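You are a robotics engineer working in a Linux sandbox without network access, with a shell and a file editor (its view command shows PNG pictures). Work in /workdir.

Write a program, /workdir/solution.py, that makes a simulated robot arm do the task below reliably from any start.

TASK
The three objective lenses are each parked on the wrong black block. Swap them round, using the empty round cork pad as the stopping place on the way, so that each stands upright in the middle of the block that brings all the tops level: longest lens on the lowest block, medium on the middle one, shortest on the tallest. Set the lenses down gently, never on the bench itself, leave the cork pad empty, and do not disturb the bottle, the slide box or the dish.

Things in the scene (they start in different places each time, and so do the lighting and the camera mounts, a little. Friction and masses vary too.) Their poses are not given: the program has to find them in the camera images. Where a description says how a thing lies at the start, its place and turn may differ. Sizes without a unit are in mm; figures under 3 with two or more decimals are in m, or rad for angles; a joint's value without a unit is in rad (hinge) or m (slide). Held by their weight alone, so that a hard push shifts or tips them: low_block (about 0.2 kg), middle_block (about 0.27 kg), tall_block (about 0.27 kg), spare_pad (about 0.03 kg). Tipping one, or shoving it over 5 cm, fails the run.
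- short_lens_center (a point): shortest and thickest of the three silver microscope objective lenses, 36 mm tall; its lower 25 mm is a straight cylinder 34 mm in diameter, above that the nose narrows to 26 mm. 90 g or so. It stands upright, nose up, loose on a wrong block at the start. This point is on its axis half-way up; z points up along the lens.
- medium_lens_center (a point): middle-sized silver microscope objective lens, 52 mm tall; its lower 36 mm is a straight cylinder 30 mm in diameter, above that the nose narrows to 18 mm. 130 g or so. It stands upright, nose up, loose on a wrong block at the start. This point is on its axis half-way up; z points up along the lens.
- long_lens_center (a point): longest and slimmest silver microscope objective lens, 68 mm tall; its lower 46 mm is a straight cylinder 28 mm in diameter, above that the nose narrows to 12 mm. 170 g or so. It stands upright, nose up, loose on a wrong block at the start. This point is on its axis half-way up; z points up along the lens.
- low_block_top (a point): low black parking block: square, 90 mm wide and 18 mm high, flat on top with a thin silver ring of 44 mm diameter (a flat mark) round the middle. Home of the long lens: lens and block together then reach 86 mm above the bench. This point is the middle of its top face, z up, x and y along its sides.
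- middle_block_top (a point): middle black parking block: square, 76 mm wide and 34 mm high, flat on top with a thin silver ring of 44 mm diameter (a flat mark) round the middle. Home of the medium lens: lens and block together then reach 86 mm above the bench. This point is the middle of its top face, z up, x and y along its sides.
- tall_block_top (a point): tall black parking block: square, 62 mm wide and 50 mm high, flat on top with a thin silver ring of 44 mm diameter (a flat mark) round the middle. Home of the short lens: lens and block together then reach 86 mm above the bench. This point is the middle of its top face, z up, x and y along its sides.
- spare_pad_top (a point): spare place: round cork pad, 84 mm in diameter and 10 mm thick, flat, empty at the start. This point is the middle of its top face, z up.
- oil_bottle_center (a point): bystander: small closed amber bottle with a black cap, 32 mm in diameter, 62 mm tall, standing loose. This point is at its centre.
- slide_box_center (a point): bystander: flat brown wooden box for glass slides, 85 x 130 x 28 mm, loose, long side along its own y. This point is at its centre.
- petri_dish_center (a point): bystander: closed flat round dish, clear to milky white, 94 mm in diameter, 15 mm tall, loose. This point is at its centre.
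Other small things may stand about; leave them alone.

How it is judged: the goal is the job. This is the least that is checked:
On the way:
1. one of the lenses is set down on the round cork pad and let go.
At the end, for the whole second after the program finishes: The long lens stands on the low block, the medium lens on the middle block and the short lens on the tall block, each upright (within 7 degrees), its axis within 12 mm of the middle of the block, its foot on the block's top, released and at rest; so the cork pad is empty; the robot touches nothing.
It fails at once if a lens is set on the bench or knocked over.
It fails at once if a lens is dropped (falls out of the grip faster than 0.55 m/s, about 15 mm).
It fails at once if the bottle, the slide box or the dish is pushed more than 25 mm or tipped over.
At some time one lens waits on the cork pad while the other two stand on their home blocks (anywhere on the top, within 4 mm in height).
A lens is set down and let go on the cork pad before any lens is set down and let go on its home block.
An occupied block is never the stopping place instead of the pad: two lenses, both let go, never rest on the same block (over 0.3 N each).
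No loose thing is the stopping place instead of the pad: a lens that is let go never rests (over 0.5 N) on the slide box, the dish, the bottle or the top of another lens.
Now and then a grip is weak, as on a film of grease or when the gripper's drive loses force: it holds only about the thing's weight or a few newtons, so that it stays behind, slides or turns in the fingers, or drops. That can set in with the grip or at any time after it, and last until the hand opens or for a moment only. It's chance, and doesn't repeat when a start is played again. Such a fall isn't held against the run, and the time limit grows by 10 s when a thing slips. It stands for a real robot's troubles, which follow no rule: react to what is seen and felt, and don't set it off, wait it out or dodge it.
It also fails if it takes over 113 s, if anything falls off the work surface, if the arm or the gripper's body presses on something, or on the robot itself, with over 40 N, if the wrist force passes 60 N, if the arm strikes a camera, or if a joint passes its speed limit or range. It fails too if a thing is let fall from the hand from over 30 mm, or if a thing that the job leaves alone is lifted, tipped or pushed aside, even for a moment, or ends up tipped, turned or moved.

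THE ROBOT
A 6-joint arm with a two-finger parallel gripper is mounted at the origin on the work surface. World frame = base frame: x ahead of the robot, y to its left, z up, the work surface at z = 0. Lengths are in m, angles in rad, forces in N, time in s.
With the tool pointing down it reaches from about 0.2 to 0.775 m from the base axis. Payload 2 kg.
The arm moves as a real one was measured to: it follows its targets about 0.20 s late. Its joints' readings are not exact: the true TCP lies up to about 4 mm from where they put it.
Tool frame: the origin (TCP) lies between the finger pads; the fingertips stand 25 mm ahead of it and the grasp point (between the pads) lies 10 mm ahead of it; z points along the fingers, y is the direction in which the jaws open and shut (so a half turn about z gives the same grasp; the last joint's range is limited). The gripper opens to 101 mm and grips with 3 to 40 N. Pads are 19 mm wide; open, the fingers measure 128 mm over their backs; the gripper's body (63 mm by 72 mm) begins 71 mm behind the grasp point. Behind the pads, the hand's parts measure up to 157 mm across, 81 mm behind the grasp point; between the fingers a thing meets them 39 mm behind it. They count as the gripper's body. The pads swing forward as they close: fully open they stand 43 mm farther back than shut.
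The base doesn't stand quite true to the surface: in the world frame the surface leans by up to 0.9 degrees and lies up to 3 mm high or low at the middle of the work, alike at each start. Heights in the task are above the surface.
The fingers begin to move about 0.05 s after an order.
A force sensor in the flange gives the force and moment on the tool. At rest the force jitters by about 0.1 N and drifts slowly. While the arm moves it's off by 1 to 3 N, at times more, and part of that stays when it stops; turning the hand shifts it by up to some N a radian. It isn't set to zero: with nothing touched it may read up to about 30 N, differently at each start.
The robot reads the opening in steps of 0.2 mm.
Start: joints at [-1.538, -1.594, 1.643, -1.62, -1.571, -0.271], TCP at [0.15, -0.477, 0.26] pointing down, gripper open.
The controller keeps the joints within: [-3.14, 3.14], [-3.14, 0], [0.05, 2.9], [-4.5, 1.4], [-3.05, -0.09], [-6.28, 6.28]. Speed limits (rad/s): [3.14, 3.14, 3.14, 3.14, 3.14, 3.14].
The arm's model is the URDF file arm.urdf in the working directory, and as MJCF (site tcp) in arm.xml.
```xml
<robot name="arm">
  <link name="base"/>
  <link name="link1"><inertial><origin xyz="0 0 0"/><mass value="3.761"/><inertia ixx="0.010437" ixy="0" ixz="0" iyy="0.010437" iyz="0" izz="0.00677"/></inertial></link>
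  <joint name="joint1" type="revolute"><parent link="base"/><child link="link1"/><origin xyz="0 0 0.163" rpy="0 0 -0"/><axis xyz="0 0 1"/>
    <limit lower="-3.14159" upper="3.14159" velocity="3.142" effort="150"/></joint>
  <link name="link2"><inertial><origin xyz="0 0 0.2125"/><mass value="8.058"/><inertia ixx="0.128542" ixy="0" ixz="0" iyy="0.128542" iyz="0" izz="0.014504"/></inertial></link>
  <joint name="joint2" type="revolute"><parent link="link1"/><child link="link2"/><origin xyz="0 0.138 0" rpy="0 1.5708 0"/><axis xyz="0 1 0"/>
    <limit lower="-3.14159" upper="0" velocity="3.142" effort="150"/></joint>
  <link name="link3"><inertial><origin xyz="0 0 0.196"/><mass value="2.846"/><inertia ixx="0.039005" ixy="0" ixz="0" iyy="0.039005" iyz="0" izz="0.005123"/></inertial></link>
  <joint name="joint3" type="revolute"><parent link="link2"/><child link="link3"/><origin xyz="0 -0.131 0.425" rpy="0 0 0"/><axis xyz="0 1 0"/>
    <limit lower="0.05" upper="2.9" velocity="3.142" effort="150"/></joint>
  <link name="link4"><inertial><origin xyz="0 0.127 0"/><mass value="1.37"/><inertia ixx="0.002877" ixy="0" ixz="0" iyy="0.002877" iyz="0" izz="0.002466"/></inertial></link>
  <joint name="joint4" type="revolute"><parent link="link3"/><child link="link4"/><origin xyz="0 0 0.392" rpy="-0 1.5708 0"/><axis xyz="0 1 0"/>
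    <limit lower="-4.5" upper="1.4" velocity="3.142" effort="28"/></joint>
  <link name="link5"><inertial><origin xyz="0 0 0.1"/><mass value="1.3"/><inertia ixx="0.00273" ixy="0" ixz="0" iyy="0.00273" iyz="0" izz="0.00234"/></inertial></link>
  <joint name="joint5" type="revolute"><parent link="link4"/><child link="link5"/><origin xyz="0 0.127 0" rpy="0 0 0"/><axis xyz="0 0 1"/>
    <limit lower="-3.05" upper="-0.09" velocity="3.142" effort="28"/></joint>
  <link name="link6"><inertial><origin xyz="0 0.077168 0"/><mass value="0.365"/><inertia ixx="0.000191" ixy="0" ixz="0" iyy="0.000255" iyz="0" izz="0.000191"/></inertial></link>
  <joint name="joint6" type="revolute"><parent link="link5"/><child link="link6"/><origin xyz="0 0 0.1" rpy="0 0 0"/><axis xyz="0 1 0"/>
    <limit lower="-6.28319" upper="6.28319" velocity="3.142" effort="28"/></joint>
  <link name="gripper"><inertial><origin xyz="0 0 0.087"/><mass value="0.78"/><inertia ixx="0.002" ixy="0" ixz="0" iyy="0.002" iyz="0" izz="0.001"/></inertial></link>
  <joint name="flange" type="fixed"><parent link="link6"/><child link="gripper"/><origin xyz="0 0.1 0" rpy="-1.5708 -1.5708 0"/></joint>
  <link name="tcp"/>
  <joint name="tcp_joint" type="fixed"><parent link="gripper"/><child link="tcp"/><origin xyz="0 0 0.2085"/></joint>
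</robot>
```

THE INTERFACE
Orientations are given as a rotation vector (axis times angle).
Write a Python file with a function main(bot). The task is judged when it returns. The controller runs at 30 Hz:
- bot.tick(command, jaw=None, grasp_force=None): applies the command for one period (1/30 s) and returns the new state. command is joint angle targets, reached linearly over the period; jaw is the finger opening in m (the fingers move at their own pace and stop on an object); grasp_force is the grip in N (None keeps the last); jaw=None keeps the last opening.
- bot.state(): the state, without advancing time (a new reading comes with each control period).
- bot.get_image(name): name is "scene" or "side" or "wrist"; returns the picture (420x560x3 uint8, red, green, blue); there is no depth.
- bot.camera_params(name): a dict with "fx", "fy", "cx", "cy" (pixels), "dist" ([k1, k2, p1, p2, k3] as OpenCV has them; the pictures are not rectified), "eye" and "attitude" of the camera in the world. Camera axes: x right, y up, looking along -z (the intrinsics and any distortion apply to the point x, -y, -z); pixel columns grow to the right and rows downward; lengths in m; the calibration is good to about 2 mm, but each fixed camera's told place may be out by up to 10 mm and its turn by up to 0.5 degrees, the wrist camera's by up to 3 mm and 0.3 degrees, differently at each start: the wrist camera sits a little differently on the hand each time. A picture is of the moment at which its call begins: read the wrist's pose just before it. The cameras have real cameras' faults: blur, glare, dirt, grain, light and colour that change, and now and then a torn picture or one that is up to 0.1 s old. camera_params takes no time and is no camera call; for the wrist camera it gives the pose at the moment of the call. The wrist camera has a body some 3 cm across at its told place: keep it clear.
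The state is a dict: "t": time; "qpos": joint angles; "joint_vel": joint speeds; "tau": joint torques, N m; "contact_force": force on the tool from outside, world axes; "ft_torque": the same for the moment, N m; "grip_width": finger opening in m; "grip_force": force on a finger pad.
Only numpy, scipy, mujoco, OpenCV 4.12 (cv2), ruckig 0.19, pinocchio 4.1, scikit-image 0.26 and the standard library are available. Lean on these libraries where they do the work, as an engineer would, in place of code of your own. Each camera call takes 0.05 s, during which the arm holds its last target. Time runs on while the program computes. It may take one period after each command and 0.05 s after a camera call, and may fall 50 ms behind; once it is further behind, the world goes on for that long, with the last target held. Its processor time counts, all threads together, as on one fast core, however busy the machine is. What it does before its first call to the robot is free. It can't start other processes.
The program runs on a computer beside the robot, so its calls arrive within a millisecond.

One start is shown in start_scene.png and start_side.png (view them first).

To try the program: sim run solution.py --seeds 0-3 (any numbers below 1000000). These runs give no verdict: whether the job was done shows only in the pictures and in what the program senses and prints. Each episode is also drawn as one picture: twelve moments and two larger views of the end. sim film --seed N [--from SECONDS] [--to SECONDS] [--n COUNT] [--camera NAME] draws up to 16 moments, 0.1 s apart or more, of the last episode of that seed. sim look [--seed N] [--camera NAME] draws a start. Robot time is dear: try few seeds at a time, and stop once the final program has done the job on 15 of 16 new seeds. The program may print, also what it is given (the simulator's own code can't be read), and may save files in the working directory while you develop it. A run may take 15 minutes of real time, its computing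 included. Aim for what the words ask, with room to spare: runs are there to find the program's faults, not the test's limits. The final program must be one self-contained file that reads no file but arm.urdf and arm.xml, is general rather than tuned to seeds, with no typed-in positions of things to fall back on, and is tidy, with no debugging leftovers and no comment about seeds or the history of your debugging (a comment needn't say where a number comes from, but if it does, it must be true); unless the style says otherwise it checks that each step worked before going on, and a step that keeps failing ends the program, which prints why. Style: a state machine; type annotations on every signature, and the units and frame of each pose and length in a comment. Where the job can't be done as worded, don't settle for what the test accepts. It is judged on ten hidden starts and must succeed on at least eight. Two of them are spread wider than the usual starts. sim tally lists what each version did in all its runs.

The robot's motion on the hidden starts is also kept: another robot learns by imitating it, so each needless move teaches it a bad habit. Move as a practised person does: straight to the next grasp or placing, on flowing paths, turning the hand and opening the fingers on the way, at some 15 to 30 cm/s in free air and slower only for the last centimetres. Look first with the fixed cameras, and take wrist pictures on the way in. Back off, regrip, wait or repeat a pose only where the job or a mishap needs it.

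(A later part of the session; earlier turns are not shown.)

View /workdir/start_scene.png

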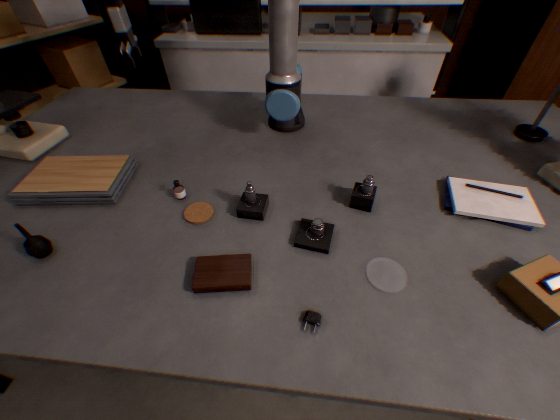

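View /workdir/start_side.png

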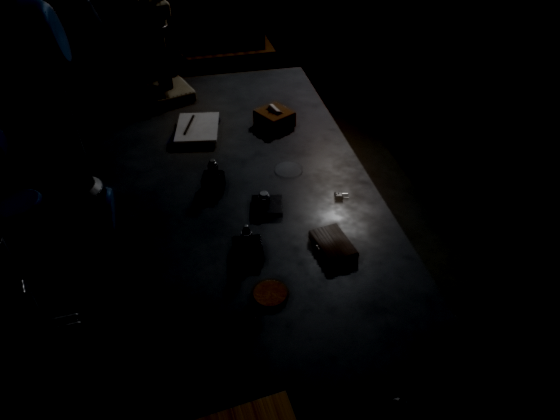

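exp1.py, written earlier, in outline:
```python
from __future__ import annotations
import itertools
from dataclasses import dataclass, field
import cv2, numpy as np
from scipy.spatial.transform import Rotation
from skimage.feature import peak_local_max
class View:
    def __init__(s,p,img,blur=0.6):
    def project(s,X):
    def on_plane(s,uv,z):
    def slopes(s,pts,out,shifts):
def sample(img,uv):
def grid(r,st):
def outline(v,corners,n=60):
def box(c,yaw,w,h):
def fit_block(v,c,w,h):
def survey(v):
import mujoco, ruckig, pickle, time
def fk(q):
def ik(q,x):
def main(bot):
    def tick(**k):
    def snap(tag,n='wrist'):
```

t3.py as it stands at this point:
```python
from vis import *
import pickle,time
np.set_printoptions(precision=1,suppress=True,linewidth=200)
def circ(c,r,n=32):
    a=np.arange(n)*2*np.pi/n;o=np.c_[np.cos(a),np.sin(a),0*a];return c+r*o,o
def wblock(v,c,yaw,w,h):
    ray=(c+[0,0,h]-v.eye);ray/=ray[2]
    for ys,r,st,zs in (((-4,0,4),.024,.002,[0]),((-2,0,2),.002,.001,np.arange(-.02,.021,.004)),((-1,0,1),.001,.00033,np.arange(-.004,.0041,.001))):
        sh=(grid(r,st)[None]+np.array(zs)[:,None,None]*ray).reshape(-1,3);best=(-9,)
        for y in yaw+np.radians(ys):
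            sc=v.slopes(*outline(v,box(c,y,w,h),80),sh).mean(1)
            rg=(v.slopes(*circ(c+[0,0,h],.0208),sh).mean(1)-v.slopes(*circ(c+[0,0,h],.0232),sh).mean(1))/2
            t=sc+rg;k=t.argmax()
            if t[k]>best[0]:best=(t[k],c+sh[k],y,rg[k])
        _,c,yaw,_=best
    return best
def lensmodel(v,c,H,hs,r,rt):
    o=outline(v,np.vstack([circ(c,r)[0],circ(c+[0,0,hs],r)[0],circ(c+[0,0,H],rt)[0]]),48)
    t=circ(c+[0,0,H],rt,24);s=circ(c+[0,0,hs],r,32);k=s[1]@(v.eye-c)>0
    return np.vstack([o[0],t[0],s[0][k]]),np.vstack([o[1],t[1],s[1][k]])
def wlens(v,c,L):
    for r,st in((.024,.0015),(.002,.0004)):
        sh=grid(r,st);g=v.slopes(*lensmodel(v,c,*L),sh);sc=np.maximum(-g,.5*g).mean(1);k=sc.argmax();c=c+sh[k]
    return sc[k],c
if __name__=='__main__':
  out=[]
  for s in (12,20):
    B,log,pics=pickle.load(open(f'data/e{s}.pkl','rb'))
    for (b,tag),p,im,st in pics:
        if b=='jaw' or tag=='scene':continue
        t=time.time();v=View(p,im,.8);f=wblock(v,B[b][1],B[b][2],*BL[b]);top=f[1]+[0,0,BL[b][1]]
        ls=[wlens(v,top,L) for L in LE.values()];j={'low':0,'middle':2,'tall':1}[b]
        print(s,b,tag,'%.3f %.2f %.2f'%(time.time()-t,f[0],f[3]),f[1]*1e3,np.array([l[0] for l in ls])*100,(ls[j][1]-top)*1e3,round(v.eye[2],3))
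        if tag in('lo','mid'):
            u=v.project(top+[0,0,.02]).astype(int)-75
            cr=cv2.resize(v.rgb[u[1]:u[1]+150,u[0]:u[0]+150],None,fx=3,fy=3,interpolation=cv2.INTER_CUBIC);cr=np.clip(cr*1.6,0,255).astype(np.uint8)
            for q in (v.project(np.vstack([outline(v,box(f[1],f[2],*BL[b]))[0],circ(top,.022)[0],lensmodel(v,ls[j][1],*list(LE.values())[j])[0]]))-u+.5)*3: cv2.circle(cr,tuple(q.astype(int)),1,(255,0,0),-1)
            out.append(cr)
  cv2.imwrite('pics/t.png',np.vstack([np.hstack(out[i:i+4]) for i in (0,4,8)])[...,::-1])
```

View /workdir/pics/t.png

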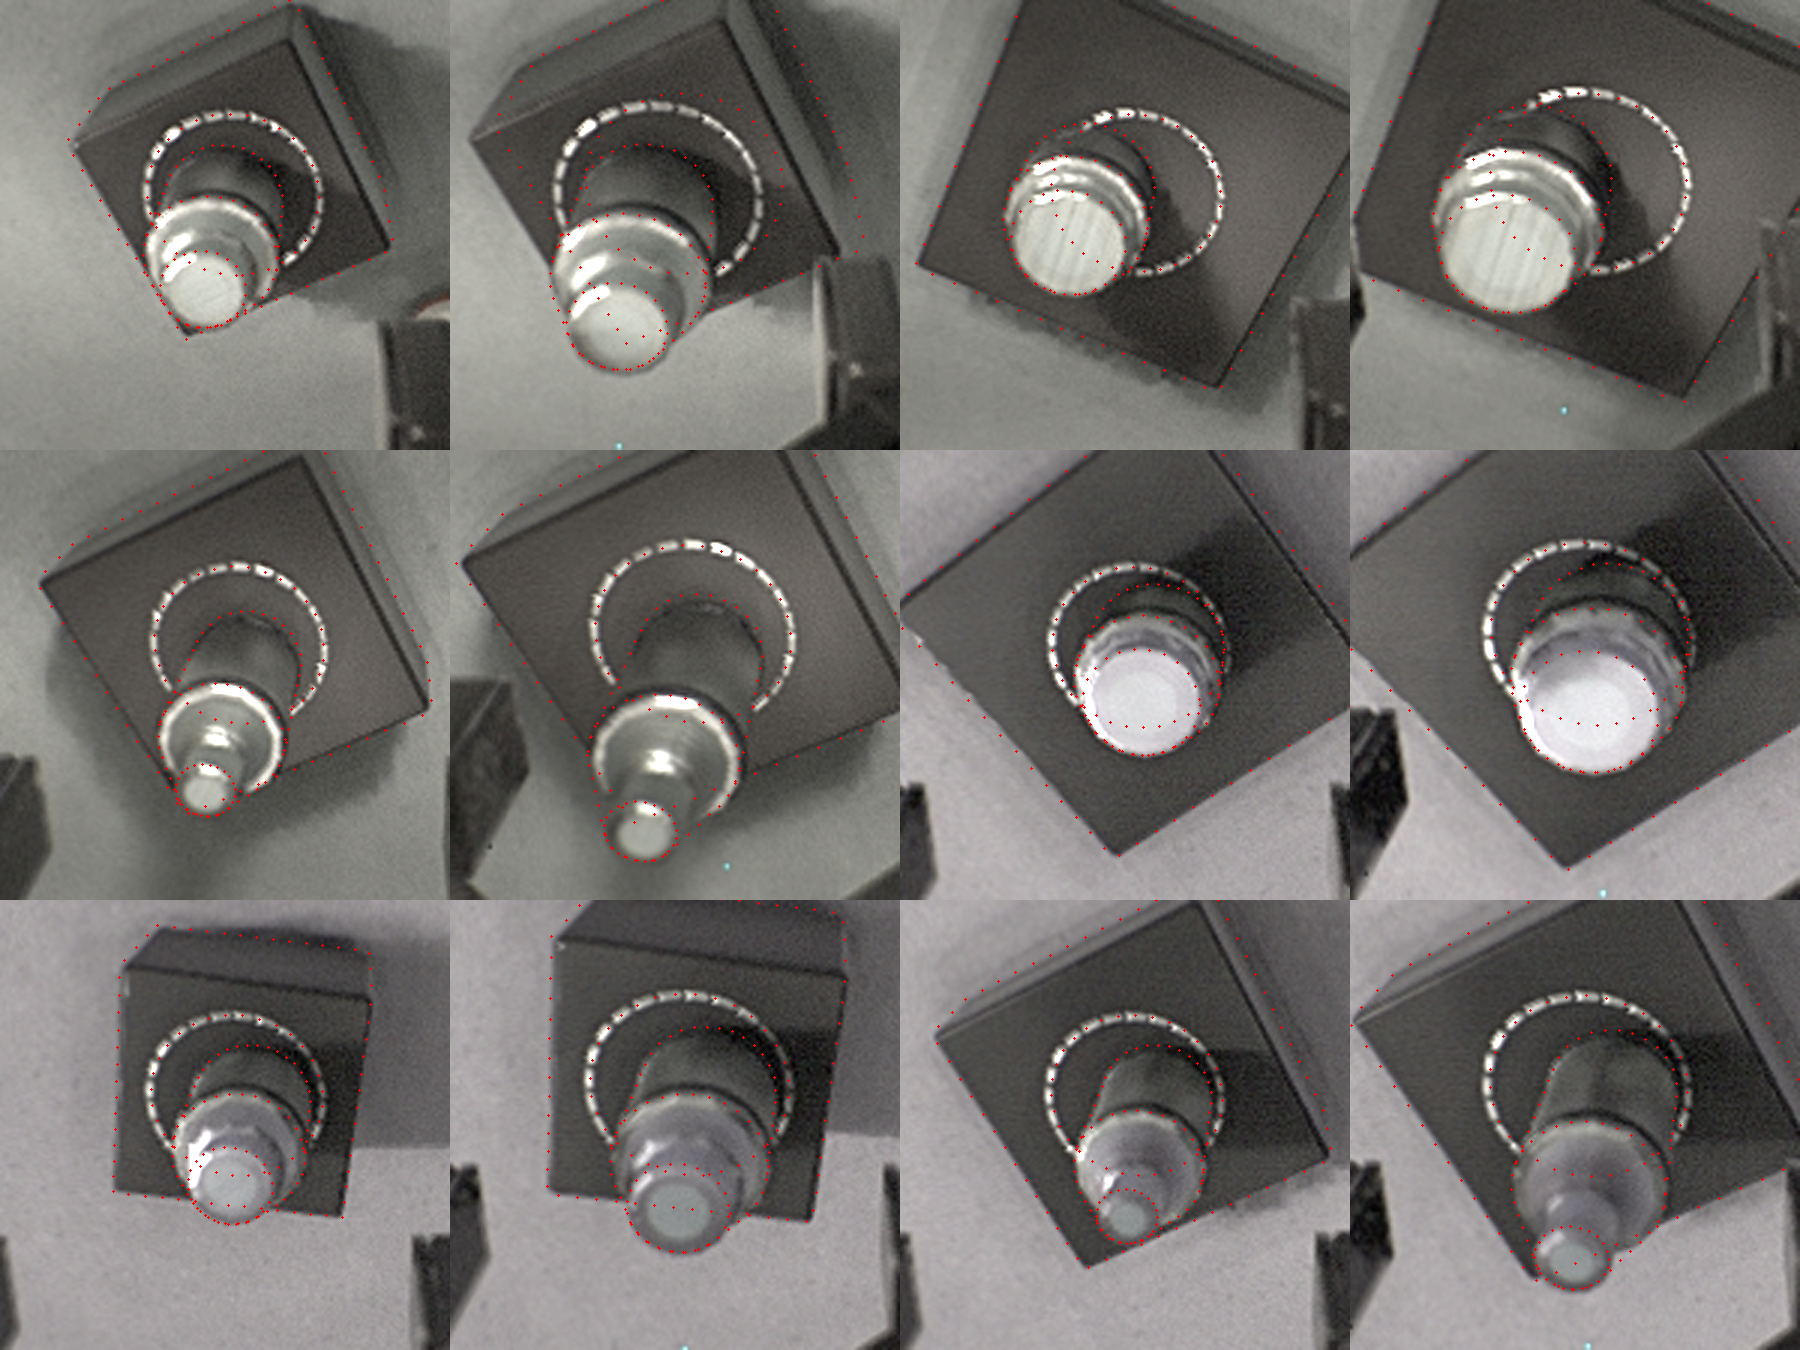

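```bash
cd /workdir; cat > t4.py <<'E'
from t3 import *
from exp1 import fk
def seg(a,b,o,n=10): return np.linspace(a,b,n),np.tile(o,(n,1))
def model(w,tip):
    S=[]
    for s in(-1,1):
        S.append(seg([.0095,s*(w/2+.001),tip],[.0095,s*(w/2+.009),tip],[0,0,1.]))
        S.append(seg([.008,s*w/2,tip],[-.008,s*w/2,tip],[0,-s,0.]))
    return np.vstack([x[0] for x in S]),np.vstack([x[1] for x in S])
out=[];A=[]
for i in range(22):
    d=pickle.load(open(f'data/s{i}.pkl','rb'));p,im=d['wrist'];v=View(p,im[0],.8);P,R=fk(d['state']['qpos'])
    pts,o=model(d['state']['grip_width'],-.018)
    a=np.arange(-.005,.0051,.0005);sh=np.stack(np.meshgrid(a,a,a),-1).reshape(-1,3)
    sc=v.slopes(P+pts@R.T,o@R.T,sh@R.T).mean(1);k=sc.argmax();print(i,'%.2f'%sc[k],sh[k]*1e3);A.append(sh[k])
    if i<4:
        cr=np.clip(cv2.resize(v.rgb[250:340,50:410],None,fx=5,fy=5,interpolation=cv2.INTER_CUBIC)*(170/v.level),0,255).astype(np.uint8)
        for q in (v.project(P+(pts+sh[k])@R.T)-[50,250]+.5)*5: cv2.circle(cr,tuple(q.astype(int)),2,(255,0,0),-1)
        out.append(cr)
print(np.mean(A,0)*1e3,np.std(A,0)*1e3)
cv2.imwrite('pics/t.png',np.vstack(out)[...,::-1])
E
python t4.py
```

View /workdir/pics/t.png

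```text
0 0.64 [-0.5  1.5 -3. ]
1 0.67 [-0.5 -1.5 -2. ]
2 0.61 [-1.   1.5 -2. ]
3 0.64 [ 1.5  1.  -3.5]
4 0.61 [ 1.  1. -0.]
5 0.67 [2.5 1.  0.5]
6 0.67 [ 1.5  1.  -4.5]
7 0.67 [ 0.5 -0.5 -2. ]
8 0.66 [-0.  -0.5 -2. ]
9 0.65 [ 1.  2. -2.]
10 0.64 [-1.5 -1.5 -0.5]
11 0.63 [-2.   2.  -1.5]
12 0.69 [ 2.  -0.  -3.5]
13 0.70 [ 0.5  2.  -2. ]
14 0.68 [-0.5  1.  -2. ]
15 0.68 [ 1.5 -2.5 -3.5]
16 0.69 [-1. -0. -3.]
17 0.72 [ 3.  -0.5 -3.5]
18 0.62 [-0.5  1.  -3.5]
19 0.59 [ 2.5  1.  -5. ]
20 0.65 [ 1.5  0.5 -3.5]
21 0.67 [ 1.5  0.5 -2. ]
[ 0.6  0.5 -2.5] [1.4 1.2 1.3]
```

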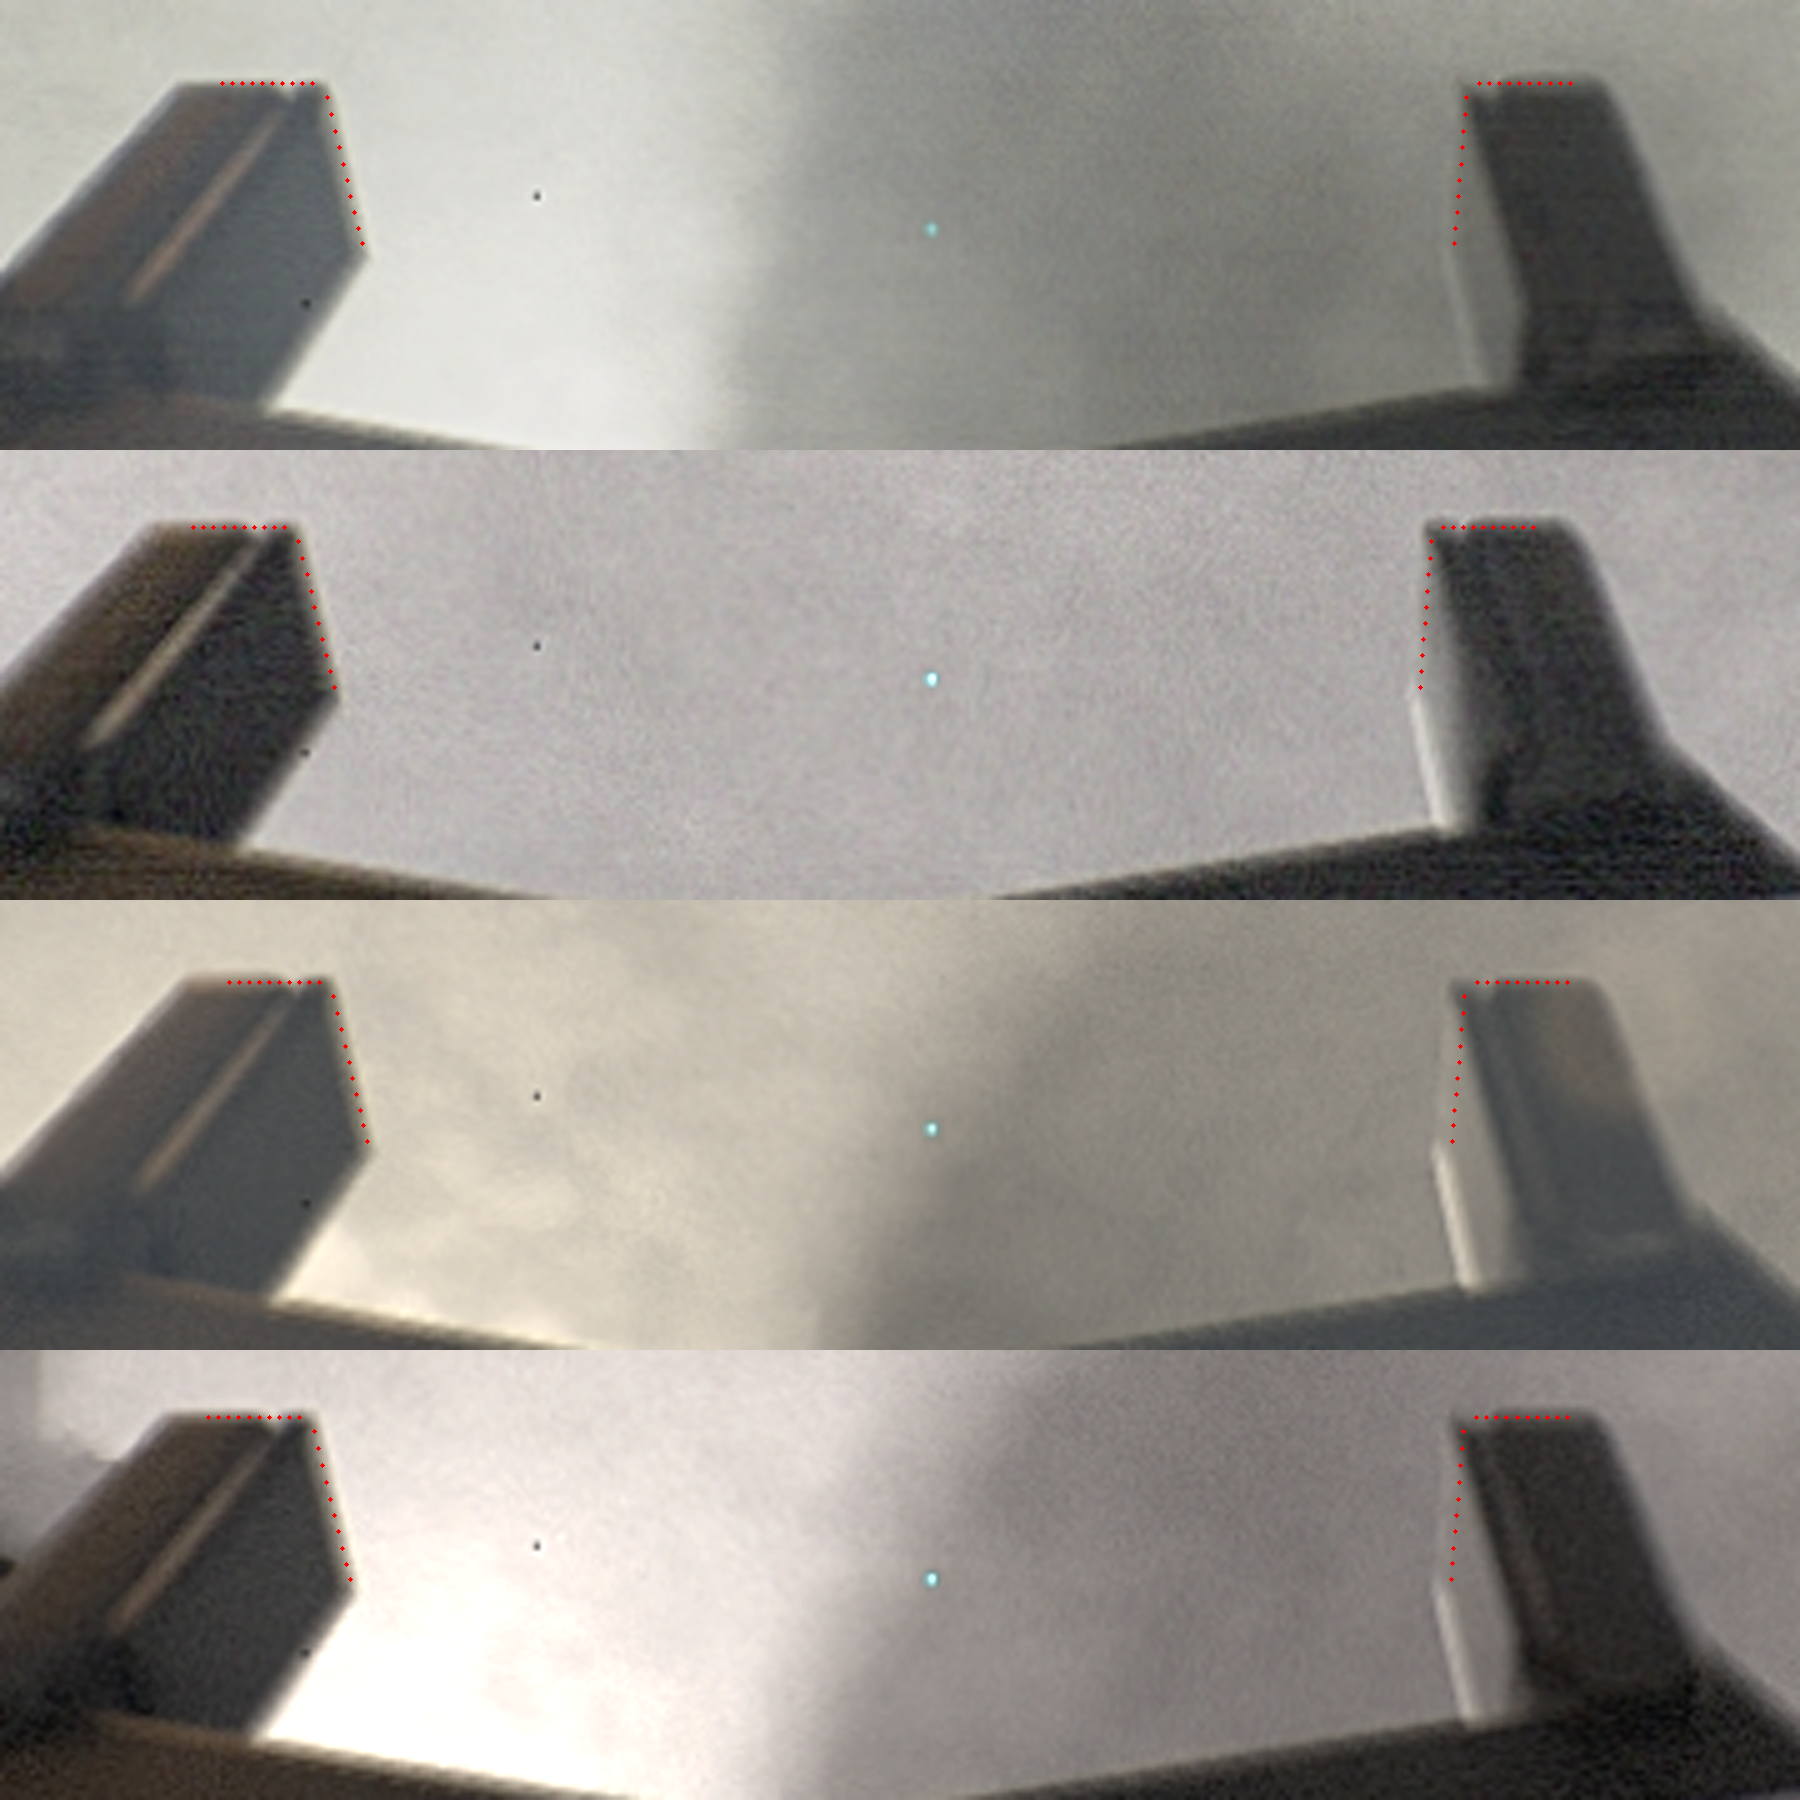

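```bash
cd /workdir; python - <<'E'
s=open('t4.py').read()
s=s.replace("seg([.008,s*w/2,tip],[-.008,s*w/2,tip],[0,-s,0.])","seg([.0095,s*(w/2+.0135),tip-.003],[.0095,s*(w/2+.0135),tip-.022],[0,s,0.])").replace("-.005,.0051","-.007,.0071")
open('t4.py','w').write(s)
E
python t4.py; cat > t5.py <<'E'
from t3 import *
acc={}
rs=np.arange(.003,.020,.0005);zs=np.arange(0,.075,.001)
for s in (12,20):
    B,log,pics=pickle.load(open(f'data/e{s}.pkl','rb'))
    for (b,tag),p,im,st in pics:
        if tag not in('hi','mid'):continue
        v=View(p,im,.8);f=wblock(v,B[b][1],B[b][2],*BL[b]);top=f[1]+[0,0,BL[b][1]]
        n={'low':'short','middle':'long','tall':'medium'}[b];c=wlens(v,top,LE[n])[1]
        m=np.zeros((3,len(zs),len(rs)))
        e=(v.eye-c)*[1,1,0];e/=np.linalg.norm(e)
        for j,r in enumerate(rs):
            P,o=circ(c,r,48);g=v.slopes(P,o,np.outer(zs,[0,0,1]));d=o@e
            for i,k in enumerate((d>.5,abs(d)<=.5,d<-.5)):m[i,:,j]=g[:,k].mean(1)
        acc.setdefault(n,[]).append(m)
im=[]
for n in LE:
  for m in np.mean(acc[n],0):
    a=cv2.resize(np.clip(128-m[::-1]*170,0,255).astype(np.uint8),None,fx=5,fy=10,interpolation=0);a=cv2.cvtColor(a,8)
    H,hs,r,rt=LE[n]
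    for z,q in((0,r),(hs,r),(H,rt)):cv2.circle(a,(int((q-.003)/.0005*5+2),int(745-z*1e4)),4,(0,0,255),-1)
    a[:,-2:]=0;im.append(a)
cv2.imwrite('pics/t.png',np.hstack(im))
E
python t5.py
```

View /workdir/pics/t.png

```text
0 0.62 [-2.  1. -1.]
1 0.64 [-1.5 -1.5 -0.5]
2 0.61 [-3.   0.5  1. ]
3 0.60 [-0.5 -0.  -0.5]
4 0.63 [-1. -0.  3.]
5 0.65 [1.5 1.  1.5]
6 0.62 [-0.   1.5 -2.5]
7 0.63 [-1.  -1.   0.5]
8 0.62 [-1.  -1.  -0.5]
9 0.63 [-0.   1.5 -0.5]
10 0.64 [-2.5 -2.   1. ]
11 0.64 [-3.5  1.   1. ]
12 0.67 [ 1. -0. -2.]
13 0.68 [-0.5  1.5 -0.5]
14 0.65 [-1.5  1.  -0.5]
15 0.67 [ 0.5 -2.5 -2. ]
16 0.65 [-1.5 -0.5 -2. ]
17 0.68 [ 2.  -0.5 -2. ]
18 0.58 [-1.5  0.5 -2. ]
19 0.62 [-1.  -1.5  0.5]
20 0.65 [-0.5 -0.  -0.5]
21 0.66 [ 0.5  0.5 -0.5]
[-0.8 -0.  -0.4] [1.3 1.1 1.4]
```

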